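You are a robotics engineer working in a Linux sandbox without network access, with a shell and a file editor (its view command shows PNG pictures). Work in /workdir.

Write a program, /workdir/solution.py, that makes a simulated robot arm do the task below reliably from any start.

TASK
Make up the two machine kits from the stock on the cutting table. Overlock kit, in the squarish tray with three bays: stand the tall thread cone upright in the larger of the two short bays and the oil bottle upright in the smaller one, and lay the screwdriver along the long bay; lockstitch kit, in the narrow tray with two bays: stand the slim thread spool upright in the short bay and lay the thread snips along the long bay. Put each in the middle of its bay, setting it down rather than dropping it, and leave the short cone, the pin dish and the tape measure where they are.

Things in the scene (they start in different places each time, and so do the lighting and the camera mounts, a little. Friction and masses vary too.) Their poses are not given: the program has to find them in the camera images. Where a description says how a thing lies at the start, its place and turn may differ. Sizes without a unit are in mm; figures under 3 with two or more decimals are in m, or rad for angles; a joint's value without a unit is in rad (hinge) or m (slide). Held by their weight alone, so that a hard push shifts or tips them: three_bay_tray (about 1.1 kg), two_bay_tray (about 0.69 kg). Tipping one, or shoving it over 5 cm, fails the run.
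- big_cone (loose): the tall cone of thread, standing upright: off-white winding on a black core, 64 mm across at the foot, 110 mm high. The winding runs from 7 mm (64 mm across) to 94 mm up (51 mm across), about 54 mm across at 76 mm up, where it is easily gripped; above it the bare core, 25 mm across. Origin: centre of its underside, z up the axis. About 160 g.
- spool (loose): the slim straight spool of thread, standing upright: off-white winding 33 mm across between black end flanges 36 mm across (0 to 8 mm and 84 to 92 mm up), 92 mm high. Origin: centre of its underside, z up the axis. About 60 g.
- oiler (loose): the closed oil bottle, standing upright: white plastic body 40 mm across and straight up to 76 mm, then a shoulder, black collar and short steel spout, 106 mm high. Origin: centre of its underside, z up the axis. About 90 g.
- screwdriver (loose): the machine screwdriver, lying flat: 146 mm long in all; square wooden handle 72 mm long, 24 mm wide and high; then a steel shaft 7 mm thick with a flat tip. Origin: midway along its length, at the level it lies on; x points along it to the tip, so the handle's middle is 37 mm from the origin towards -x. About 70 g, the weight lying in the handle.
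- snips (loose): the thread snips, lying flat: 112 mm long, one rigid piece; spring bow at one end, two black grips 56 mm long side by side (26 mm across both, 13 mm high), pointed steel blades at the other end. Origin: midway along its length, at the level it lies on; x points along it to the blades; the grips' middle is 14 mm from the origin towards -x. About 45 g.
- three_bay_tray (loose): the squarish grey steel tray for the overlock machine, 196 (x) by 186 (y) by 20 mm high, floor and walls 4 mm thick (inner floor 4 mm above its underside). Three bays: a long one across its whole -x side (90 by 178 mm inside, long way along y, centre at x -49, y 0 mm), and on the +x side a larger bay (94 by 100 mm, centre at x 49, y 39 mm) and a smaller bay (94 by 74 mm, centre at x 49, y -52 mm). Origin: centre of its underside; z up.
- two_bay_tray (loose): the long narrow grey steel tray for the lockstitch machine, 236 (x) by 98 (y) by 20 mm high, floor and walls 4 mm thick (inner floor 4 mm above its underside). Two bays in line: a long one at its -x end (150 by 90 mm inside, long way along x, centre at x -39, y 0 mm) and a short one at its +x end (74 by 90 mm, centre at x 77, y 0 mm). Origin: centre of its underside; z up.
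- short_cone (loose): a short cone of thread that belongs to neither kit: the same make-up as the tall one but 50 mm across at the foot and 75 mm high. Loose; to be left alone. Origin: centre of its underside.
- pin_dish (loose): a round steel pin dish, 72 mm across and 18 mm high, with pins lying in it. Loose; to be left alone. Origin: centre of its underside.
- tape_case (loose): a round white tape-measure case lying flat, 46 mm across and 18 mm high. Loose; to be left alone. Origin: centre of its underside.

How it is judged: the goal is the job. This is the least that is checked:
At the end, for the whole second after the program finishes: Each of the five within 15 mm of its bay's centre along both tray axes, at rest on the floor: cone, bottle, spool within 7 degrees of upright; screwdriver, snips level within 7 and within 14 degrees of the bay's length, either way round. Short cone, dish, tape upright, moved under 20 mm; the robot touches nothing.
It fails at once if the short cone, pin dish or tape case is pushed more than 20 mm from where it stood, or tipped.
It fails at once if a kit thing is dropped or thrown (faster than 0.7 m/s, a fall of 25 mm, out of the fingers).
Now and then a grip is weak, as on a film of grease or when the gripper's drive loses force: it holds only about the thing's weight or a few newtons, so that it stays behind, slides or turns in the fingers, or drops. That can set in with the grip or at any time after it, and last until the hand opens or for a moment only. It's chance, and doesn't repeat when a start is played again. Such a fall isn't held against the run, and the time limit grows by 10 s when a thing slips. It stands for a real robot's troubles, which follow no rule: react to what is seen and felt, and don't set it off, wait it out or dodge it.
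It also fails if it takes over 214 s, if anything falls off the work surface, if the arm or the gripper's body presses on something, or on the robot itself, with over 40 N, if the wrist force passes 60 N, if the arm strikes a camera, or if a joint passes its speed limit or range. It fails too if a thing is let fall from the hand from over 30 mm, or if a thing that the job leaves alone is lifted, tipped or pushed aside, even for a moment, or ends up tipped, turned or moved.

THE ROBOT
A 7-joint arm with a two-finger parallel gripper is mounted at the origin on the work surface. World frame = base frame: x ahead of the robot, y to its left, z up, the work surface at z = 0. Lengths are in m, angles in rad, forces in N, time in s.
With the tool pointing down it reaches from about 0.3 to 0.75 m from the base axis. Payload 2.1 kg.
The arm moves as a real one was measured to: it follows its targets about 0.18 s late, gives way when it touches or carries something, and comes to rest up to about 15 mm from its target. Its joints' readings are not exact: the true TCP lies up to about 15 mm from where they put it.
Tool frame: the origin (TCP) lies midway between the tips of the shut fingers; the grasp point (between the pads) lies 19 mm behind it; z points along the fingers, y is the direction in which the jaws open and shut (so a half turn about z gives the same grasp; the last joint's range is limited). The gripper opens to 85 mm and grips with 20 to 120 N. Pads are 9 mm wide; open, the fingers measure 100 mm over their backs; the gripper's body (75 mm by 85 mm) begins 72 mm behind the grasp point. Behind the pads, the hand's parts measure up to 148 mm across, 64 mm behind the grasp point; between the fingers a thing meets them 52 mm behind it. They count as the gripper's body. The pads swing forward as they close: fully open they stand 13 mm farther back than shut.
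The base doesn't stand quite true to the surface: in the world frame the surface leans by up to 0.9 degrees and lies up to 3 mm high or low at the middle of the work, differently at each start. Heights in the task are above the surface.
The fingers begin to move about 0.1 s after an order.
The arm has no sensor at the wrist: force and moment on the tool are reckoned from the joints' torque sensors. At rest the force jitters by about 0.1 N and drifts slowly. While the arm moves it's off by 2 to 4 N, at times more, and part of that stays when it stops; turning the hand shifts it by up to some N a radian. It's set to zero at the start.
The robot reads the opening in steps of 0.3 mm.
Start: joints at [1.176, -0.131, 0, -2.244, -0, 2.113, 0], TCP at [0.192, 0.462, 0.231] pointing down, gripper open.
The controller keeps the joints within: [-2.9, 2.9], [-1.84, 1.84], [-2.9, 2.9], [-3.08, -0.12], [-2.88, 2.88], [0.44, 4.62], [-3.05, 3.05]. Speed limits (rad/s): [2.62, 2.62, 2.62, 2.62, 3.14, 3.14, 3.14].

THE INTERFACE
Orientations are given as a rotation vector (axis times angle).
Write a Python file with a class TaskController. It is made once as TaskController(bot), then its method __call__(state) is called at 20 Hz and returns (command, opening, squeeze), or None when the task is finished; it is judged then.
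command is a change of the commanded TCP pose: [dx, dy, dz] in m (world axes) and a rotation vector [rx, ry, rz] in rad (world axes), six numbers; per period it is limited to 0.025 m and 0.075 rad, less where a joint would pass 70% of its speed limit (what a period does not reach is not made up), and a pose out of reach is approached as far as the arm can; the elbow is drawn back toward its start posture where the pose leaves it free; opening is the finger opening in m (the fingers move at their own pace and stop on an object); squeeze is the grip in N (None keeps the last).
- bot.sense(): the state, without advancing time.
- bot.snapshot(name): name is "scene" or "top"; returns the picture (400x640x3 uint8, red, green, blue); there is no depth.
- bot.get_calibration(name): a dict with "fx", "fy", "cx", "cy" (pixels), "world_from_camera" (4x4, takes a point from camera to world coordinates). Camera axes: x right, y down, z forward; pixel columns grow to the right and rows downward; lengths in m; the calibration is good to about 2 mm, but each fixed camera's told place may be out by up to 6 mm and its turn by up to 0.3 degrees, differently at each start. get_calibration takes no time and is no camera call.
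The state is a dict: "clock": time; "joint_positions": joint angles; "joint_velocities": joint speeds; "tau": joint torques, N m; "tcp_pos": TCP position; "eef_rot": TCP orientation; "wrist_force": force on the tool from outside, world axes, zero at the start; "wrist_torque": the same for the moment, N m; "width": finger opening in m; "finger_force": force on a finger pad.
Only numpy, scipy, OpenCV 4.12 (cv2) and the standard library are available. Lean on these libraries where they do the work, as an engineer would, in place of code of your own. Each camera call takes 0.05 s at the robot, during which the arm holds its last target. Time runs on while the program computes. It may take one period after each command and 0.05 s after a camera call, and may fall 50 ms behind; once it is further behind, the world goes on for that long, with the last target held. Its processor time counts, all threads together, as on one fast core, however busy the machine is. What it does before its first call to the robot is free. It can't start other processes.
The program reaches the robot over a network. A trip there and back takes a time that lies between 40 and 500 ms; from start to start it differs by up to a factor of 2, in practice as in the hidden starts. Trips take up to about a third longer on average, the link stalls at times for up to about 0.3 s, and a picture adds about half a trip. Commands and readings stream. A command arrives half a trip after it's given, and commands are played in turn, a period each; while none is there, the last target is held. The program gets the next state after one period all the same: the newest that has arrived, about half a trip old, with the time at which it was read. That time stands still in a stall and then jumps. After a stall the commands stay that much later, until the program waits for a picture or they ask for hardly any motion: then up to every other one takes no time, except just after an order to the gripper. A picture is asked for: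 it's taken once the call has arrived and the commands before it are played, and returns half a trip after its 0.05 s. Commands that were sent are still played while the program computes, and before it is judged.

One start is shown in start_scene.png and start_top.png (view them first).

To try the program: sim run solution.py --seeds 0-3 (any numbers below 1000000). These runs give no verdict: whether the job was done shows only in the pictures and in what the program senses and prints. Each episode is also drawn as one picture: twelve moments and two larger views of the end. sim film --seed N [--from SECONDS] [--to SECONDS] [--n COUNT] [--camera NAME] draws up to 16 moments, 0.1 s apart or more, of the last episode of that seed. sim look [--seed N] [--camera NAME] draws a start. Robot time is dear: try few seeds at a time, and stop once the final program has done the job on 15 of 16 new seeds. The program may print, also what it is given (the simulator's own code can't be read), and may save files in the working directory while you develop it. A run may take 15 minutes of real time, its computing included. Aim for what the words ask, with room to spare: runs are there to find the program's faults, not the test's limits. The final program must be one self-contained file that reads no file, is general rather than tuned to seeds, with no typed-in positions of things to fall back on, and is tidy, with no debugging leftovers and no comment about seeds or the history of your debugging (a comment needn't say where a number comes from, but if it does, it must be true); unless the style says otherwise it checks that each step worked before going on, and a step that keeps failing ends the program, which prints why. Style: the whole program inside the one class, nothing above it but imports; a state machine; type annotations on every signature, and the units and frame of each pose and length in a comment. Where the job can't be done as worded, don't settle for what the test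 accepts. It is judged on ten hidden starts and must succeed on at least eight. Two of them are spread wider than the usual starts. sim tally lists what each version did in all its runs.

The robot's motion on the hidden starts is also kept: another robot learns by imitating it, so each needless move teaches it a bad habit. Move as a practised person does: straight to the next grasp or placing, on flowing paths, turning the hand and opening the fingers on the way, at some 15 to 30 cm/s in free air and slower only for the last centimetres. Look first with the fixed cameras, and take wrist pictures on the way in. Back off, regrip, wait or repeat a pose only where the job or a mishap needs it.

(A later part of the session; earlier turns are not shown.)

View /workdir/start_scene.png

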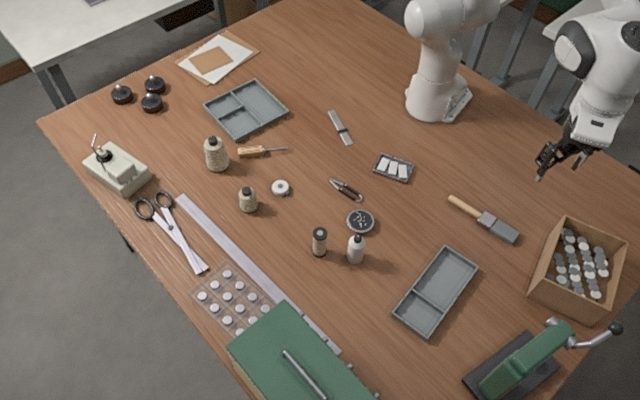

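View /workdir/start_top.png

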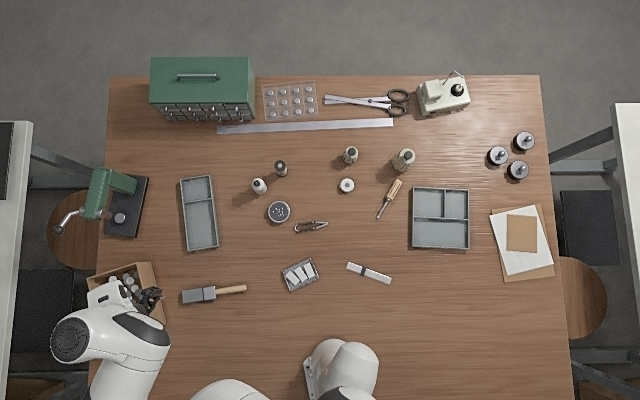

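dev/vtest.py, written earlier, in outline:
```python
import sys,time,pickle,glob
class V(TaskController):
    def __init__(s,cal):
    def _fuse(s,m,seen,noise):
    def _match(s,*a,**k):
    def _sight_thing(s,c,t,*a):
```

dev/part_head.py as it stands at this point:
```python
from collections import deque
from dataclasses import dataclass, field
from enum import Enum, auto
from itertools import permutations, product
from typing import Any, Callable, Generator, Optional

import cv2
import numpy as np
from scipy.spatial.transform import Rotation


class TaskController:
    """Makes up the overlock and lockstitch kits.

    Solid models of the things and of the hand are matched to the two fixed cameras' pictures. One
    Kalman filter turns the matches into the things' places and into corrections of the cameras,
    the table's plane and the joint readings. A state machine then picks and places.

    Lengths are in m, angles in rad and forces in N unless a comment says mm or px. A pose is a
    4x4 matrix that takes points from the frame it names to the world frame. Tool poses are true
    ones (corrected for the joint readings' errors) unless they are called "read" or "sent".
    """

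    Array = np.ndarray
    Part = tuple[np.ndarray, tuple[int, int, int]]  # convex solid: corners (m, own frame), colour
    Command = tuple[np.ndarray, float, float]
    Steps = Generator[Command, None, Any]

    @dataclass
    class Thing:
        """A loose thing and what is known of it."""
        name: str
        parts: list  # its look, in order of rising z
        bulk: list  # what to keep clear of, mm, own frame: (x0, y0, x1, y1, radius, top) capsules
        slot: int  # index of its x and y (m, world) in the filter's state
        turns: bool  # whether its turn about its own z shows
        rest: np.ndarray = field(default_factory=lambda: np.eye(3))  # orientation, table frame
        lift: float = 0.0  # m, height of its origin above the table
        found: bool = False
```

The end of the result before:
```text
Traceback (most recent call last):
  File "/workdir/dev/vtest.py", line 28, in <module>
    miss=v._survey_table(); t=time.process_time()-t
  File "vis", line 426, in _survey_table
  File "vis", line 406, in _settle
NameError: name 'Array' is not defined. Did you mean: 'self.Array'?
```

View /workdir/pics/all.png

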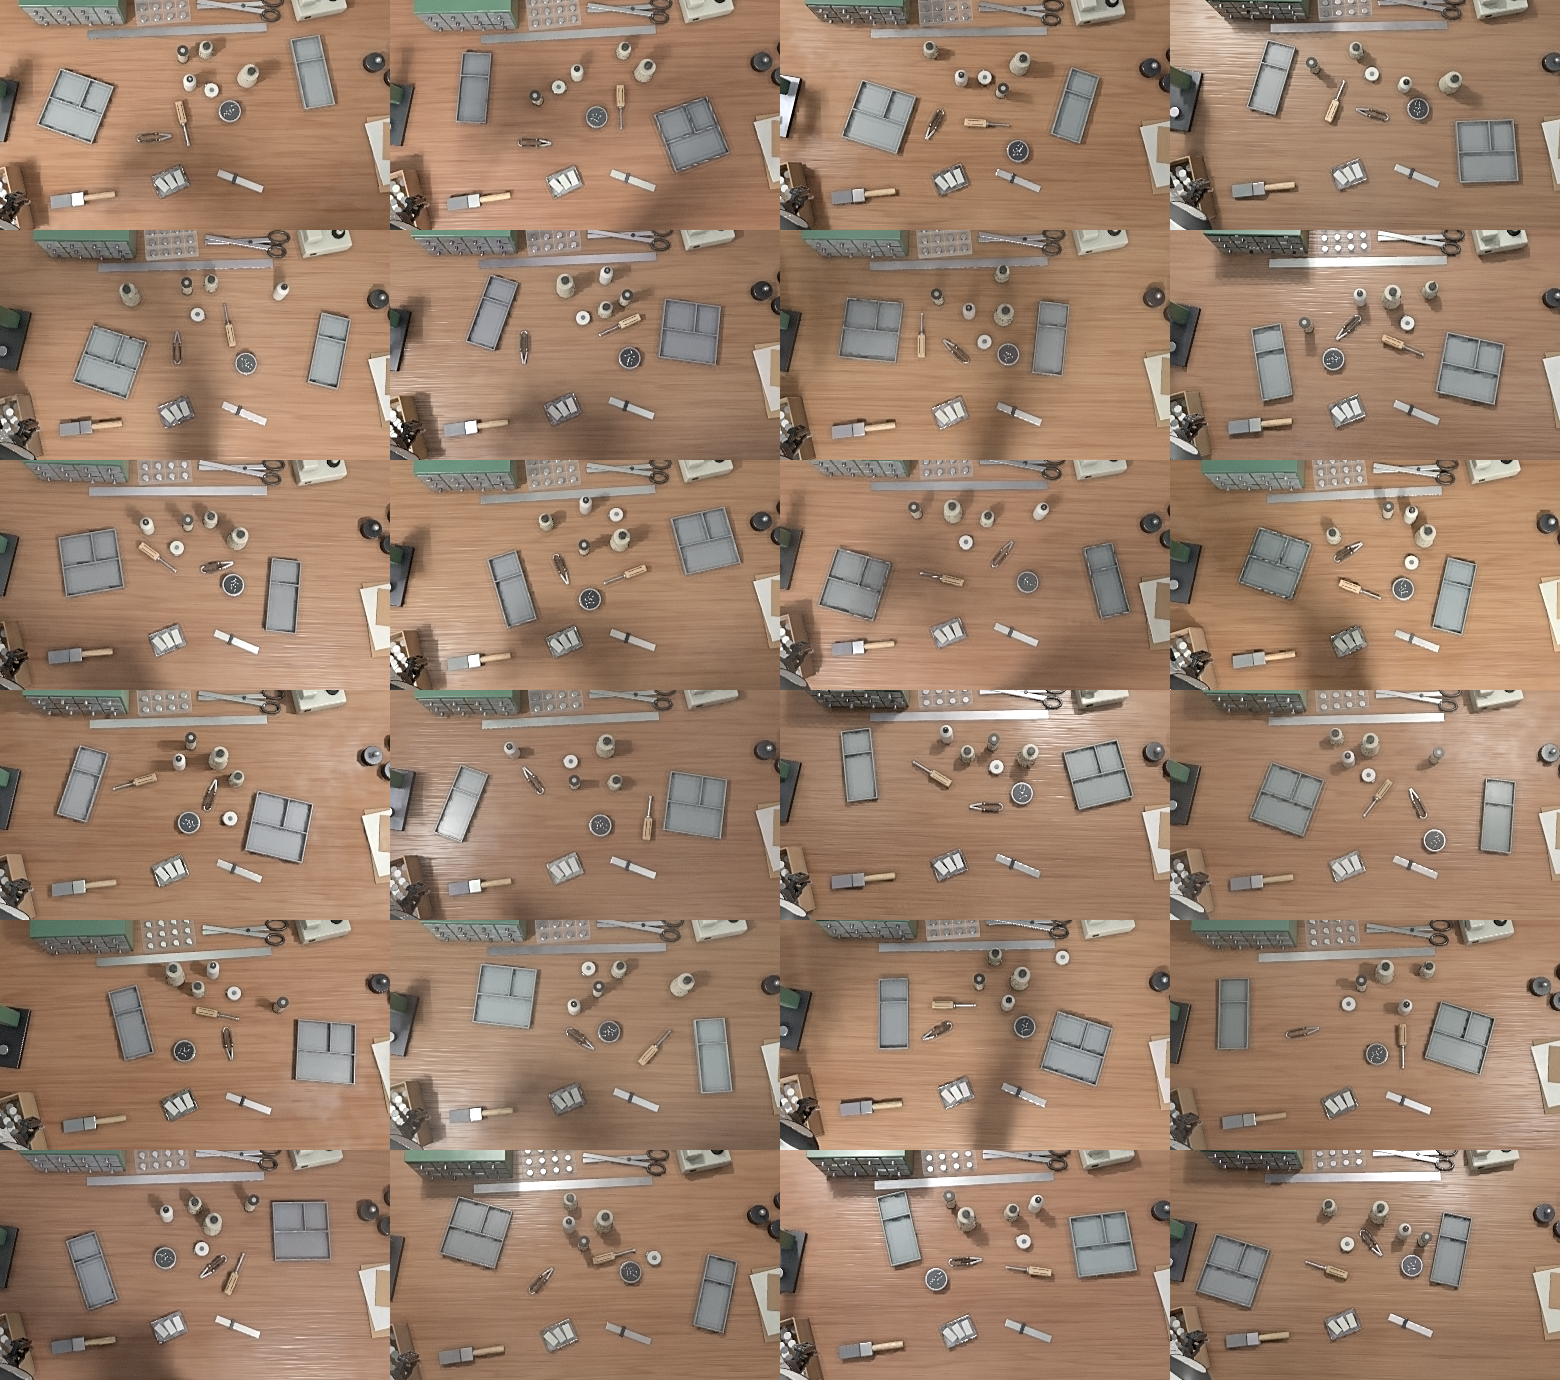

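```bash
cd /workdir; sed -i '/^    Array = np.ndarray$/d; s/^import numpy as np$/import numpy as np\nfrom numpy import ndarray as Array/; s/np\.ndarray/Array/g' dev/part_head.py; python3 dev/vtest.py
```

View /workdir/pics/all.png

```text
000 [] thr 0.80  0.83  two 0.79  0.81  big 0.88  0.83  sho 0.85  0.78  spo 0.84  0.79  oil 0.88  0.76  pin 0.82  0.81  tap 0.95  0.84  scr 0.77  0.69! sni 0.68  0.72  1.05
001 [] thr 0.75  0.84  two 0.86  0.82  big 0.88  0.79  sho 0.87  0.80  spo 0.86  0.81  oil 0.93  0.79  pin 0.81  0.84  tap 0.92  0.93  scr 0.78  0.67! sni 0.67  0.71  0.96
002 [] thr 0.85  0.83  two 0.79  0.82  big 0.88  0.85  sho 0.83  0.84  spo 0.83  0.85  oil 0.87  0.87  pin 0.80  0.83  tap 0.92  0.87  scr 0.77  0.64! sni 0.74  0.74  1.01
003 [] thr 0.72  0.79  two 0.86  0.83  big 0.87  0.87  sho 0.82  0.88  spo 0.79  0.88  oil 0.87  0.87  pin 0.81  0.60  tap 0.93  0.90  scr 0.53  0.20! sni 0.64  0.72  0.95
004 [] thr 0.75  0.83  two 0.82  0.84  big 0.85  0.81  sho 0.84  0.69  spo 0.87  0.73  oil 0.88  0.63  pin 0.78  0.81  tap 0.92  0.92  scr 0.72  0.63! sni 0.62  0.73  0.98
005 [] thr 0.77  0.83  two 0.82  0.83  big 0.87  0.80  sho 0.89  0.75  spo 0.82  0.78  oil 0.87  0.84  pin 0.77  0.80  tap 0.92  0.92  scr 0.75  0.69! sni 0.73  0.77  0.99
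006 [] thr 0.78  0.83  two 0.83  0.84  big 0.91  0.81  sho 0.76  0.82  spo 0.87  0.77  oil 0.94  0.80  pin 0.83  0.83  tap 0.93  0.91  scr 0.75  0.70! sni 0.69  0.69  0.98
007 [] thr 0.79  0.81  two 0.87  0.82  big 0.82  0.81  sho 0.79  0.86  spo 0.84  0.84  oil 0.80  0.89  pin 0.81  0.77  tap 0.92  0.84  scr 0.73  0.65! sni 0.72  0.74  1.01
008 [] thr 0.71  0.81  two 0.82  0.83  big 0.87  0.60  sho 0.82  0.61  spo 0.85  0.61  oil 0.91  0.57  pin 0.83  0.73  tap 0.93  0.90  scr 0.76  0.66! sni 0.78  0.66  0.95
009 [] thr 0.79  0.84  two 0.82  0.79  big 0.89  0.79  sho 0.85  0.79  spo 0.88  0.80  oil 0.76  0.81  pin 0.81  0.81  tap 0.92  0.88  scr 0.77  0.66! sni 0.77  0.76  0.97
010 [] thr 0.78  0.81  two 0.81  0.86  big 0.88  0.81  sho 0.87  0.78  spo 0.85  0.82  oil 0.91  0.83  pin 0.82  0.78  tap 0.93  0.93  scr 0.69  0.65! sni 0.64  0.72  0.99
011 [] thr 0.78  0.82  two 0.83  0.84  big 0.88  0.67  sho 0.91  0.63  spo 0.86  0.69  oil 0.86  0.70  pin 0.82  0.81  tap 0.94  0.90  scr 0.74  0.68! sni 0.80  0.68  0.98
012 [] thr 0.87  0.84  two 0.78  0.82  big 0.85  0.72  sho 0.84  0.57  spo 0.84  0.68  oil 0.86  0.81  pin 0.82  0.81  tap 0.93  0.93  scr 0.76  0.59! sni 0.74  0.76  0.97
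013 ['two_bay_tray'] thr 0.82  0.85  big 0.90  0.81  sho 0.88  0.81  spo 0.86  0.84  oil 0.79  0.80  pin 0.84  0.83  tap 0.93  0.90  scr 0.72  0.63! sni 0.71  0.76  0.89
014 [] thr 0.85  0.87  two 0.82  0.84  big 0.72  0.79  sho 0.82  0.77  spo 0.80  0.75  oil 0.82  0.82  pin 0.79  0.77  tap 0.92  0.91  scr 0.71  0.67! sni 0.66  0.74  0.95
015 [] thr 0.80  0.83  two 0.89  0.86  big 0.87  0.80  sho 0.82  0.80  spo 0.74  0.73  oil 0.54  0.27! pin 0.81  0.83  tap 0.90  0.85  scr 0.74  0.65! sni 0.70  0.73  0.97
016 [] thr 0.88  0.84  two 0.77  0.81  big 0.73  0.67  sho 0.86  0.50  spo 0.81  0.42  oil 0.82  0.71  pin 0.82  0.83  tap 0.91  0.84  scr 0.74  0.57! sni 0.68  0.66  0.95
017 [] thr 0.86  0.85  two 0.80  0.84  big 0.89  0.84  sho 0.87  0.82  spo 0.82  0.82  oil 0.89  0.79  pin 0.80  0.83  tap 0.92  0.92  scr 0.76  0.64! sni 0.70  0.74  0.95
018 [] thr 0.75  0.82  two 0.82  0.82  big 0.86  0.83  sho 0.70  0.82  spo 0.86  0.80  oil 0.89  0.83  pin 0.82  0.66  tap 0.92  0.91  scr 0.75  0.67! sni 0.68  0.73  0.95
019 ['oiler'] thr 0.87  0.84  two 0.80  0.82  big 0.85  0.54  sho 0.81  0.54! spo 0.84  0.60  pin 0.76  0.82  tap 0.92  0.88  scr 0.73  0.57! sni 0.65  0.74  0.93
020 [] thr 0.81  0.82! two 0.79  0.80  big 0.88  0.57  sho 0.82  0.68  spo 0.85  0.64  oil 0.91  0.55  pin 0.82  0.80  tap 0.94  0.82  scr 0.71  0.63! sni 0.74  0.66  0.93
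021 [] thr 0.85  0.85  two 0.82  0.86  big 0.84  0.85  sho 0.76  0.84  spo 0.80  0.68  oil 0.55  0.27! pin 0.81  0.68  tap 0.89  0.89  scr 0.75  0.67! sni 0.68  0.65  0.96
022 [] thr 0.80  0.86  two 0.87  0.86  big 0.80  0.68  sho 0.83  0.85  spo 0.77  0.81  oil 0.86  0.90  pin 0.81  0.83  tap 0.93  0.89  scr 0.75  0.68! sni 0.74  0.72  0.98
023 [] thr 0.78  0.82  two 0.87  0.79  big 0.78  0.78  sho 0.82  0.79  spo 0.80  0.50  oil 0.79  0.69  pin 0.77  0.77  tap 0.92  0.93  scr 0.72  0.57! sni 0.65  0.71  0.99
('tape_case', 'top') [0.05 0.12] [0.06 0.07] 0.26499197643815364
('tape_case', 'scene') [-0.1   0.32] [0.15 0.16] 0.633587190634131
('big_cone', 'top') [-0.03 -0.05] [0.04 0.07] 0.190352166823601
('big_cone', 'scene') [ 0.03 -0.16] [0.13 0.13] 0.4208494830272116
('oiler', 'top') [-0.08 -0.11] [0.06 0.11] 0.2917183910986978
('oiler', 'scene') [ 0.05 -0.37] [0.17 0.25] 0.8429290893339214
('short_cone', 'top') [-0.03 -0.07] [0.06 0.09] 0.23028011179394525
('short_cone', 'scene') [ 0.12 -0.37] [0.32 0.89] 4.497321018954068
('spool', 'top') [-0.01 -0.01] [0.04 0.08] 0.1935456207588402
('spool', 'scene') [ 0.01 -0.03] [0.12 0.17] 0.33310902495276196
('pin_dish', 'top') [-0.01  0.02] [0.06 0.08] 0.2349976696423539
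('pin_dish', 'scene') [-0.05  0.01] [0.18 0.2 ] 0.715356197067365
('two_bay_tray', 'top') [0.12 0.1 ] [0.13 0.23] 0.7075990257030185
('two_bay_tray', 'scene') [0.03 0.38] [0.42 0.47] 1.097381440146762
('three_bay_tray', 'top') [0.08 0.07] [0.11 0.21] 0.5798946256393549
('three_bay_tray', 'scene') [0.14 0.21] [0.73 0.49] 2.740719819562571
('screwdriver', 'top') [-0. -0.] [0. 0.] 0.013667920289606172
('screwdriver', 'scene') [-2.88  5.21] [2.85 2.5 ] 11.140109568834305
('snips', 'top') [-0.08 -0.06] [0.06 0.14] 0.5067731551524162
('snips', 'scene') [-0.04 -0.26] [0.22 0.31] 0.965988686706055
```

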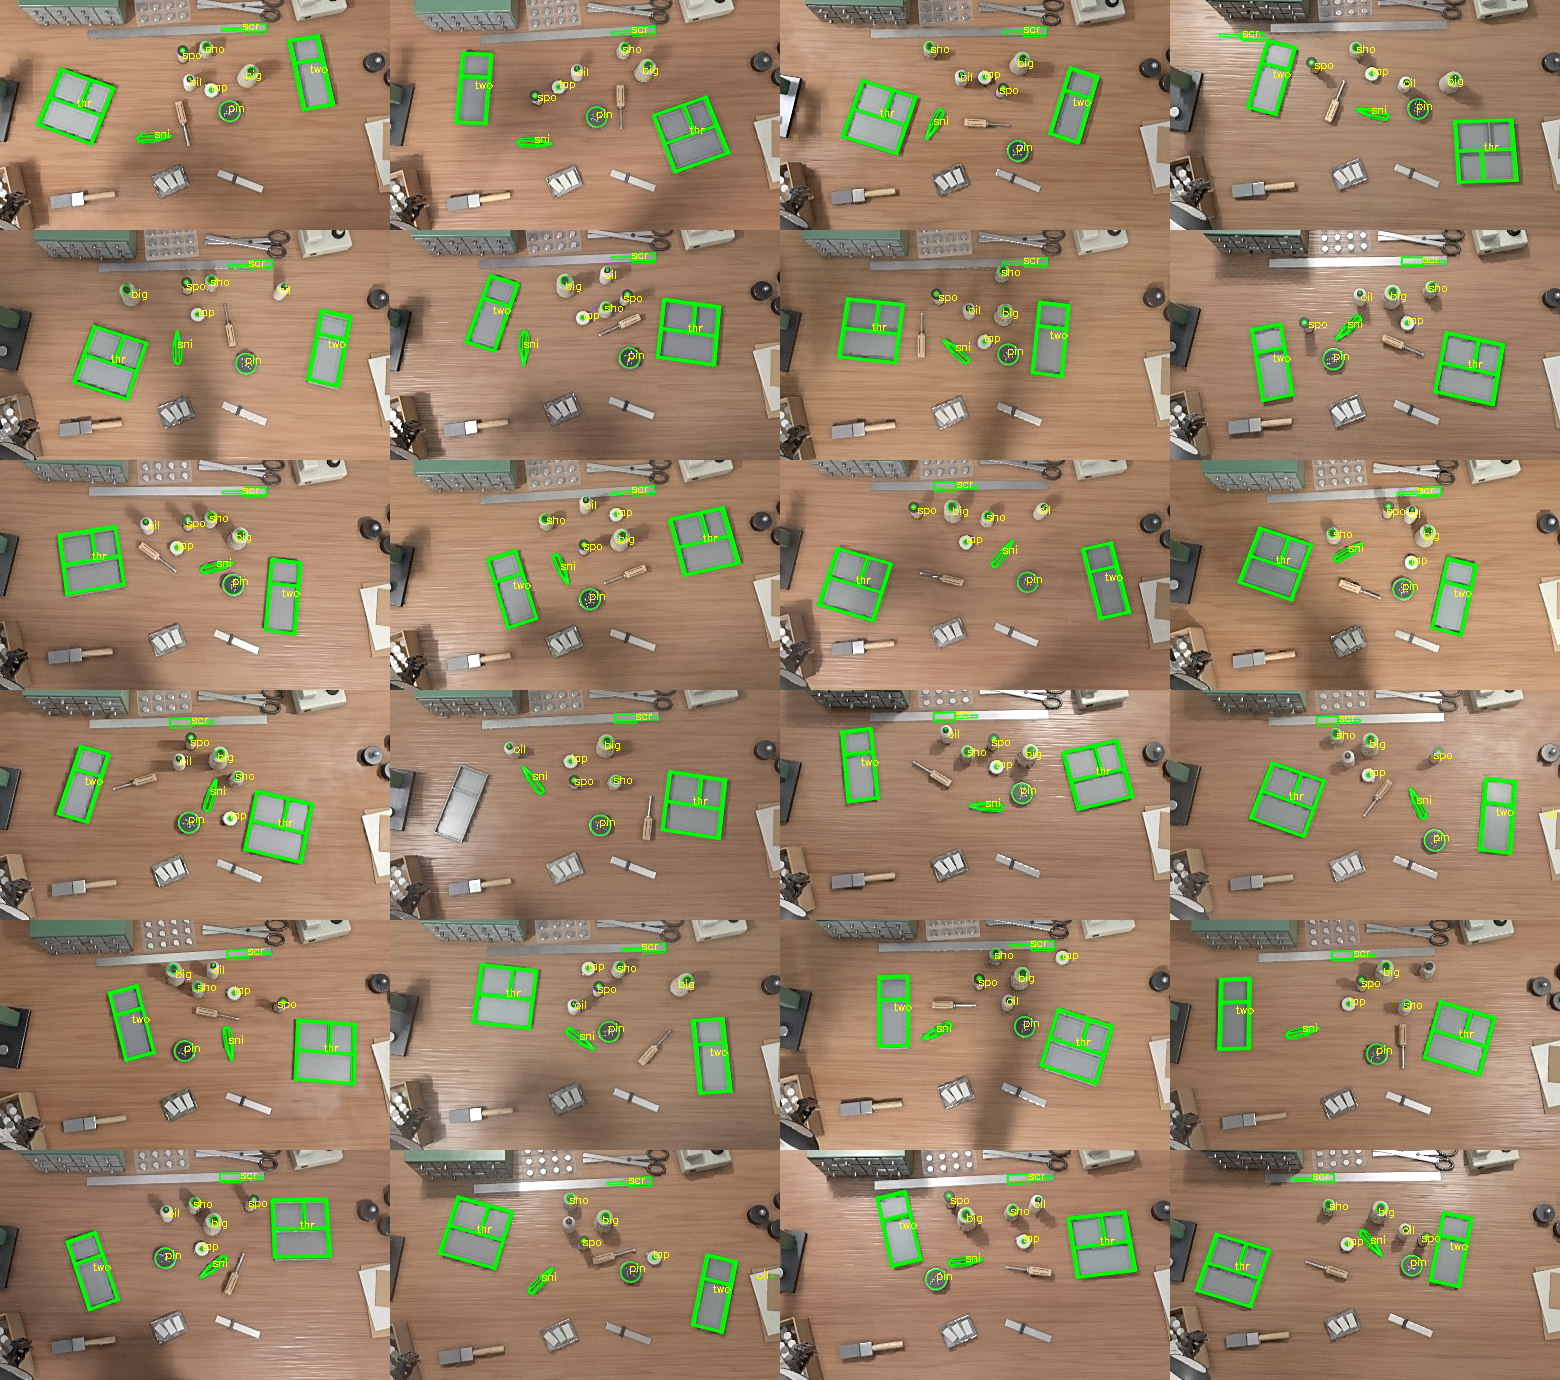

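```bash
cd /workdir; cat > dev/avg2.py <<'E'
import sys; sys.path.insert(0,'dev')
from vtest import *
acc={}
for f in sorted(glob.glob('data/s_*.pkl')):
    if f[-7:-4] in('003','013','020'): continue
    d=pickle.load(open(f,'rb'))
    v=V({n:d[n+'_cal'] for n in('top','scene')}); v.pictures={n:v._digest(d[n]) for n in v.CAMERAS}; v._survey_table()
    for name in('three_bay_tray','two_bay_tray'):
        T=v._thing_pose(v.things[name]); g=np.arange(-200,200)/1500; X,Y=np.meshgrid(g,-g)
        for cam in v.CAMERAS:
            u=v._project(cam,v._apply(T,np.stack([X,Y,0*X+.02],-1)),v.belief)
            acc.setdefault((cam,name,T[1,3]>0),[]).append(cv2.remap(d[cam],u.astype('f4'),None,cv2.INTER_CUBIC))
rows=[]
for cam in v.CAMERAS:
    ks=sorted(k for k in acc if k[0]==cam)
    rows+=[np.hstack([np.median(acc[k],0) for k in ks]),np.hstack([acc[k][2] for k in ks])]
cv2.imwrite('pics/avg.png',np.vstack(rows)[...,::-1].astype('u1'))
E
python3 dev/avg2.py
```

View /workdir/pics/avg.png

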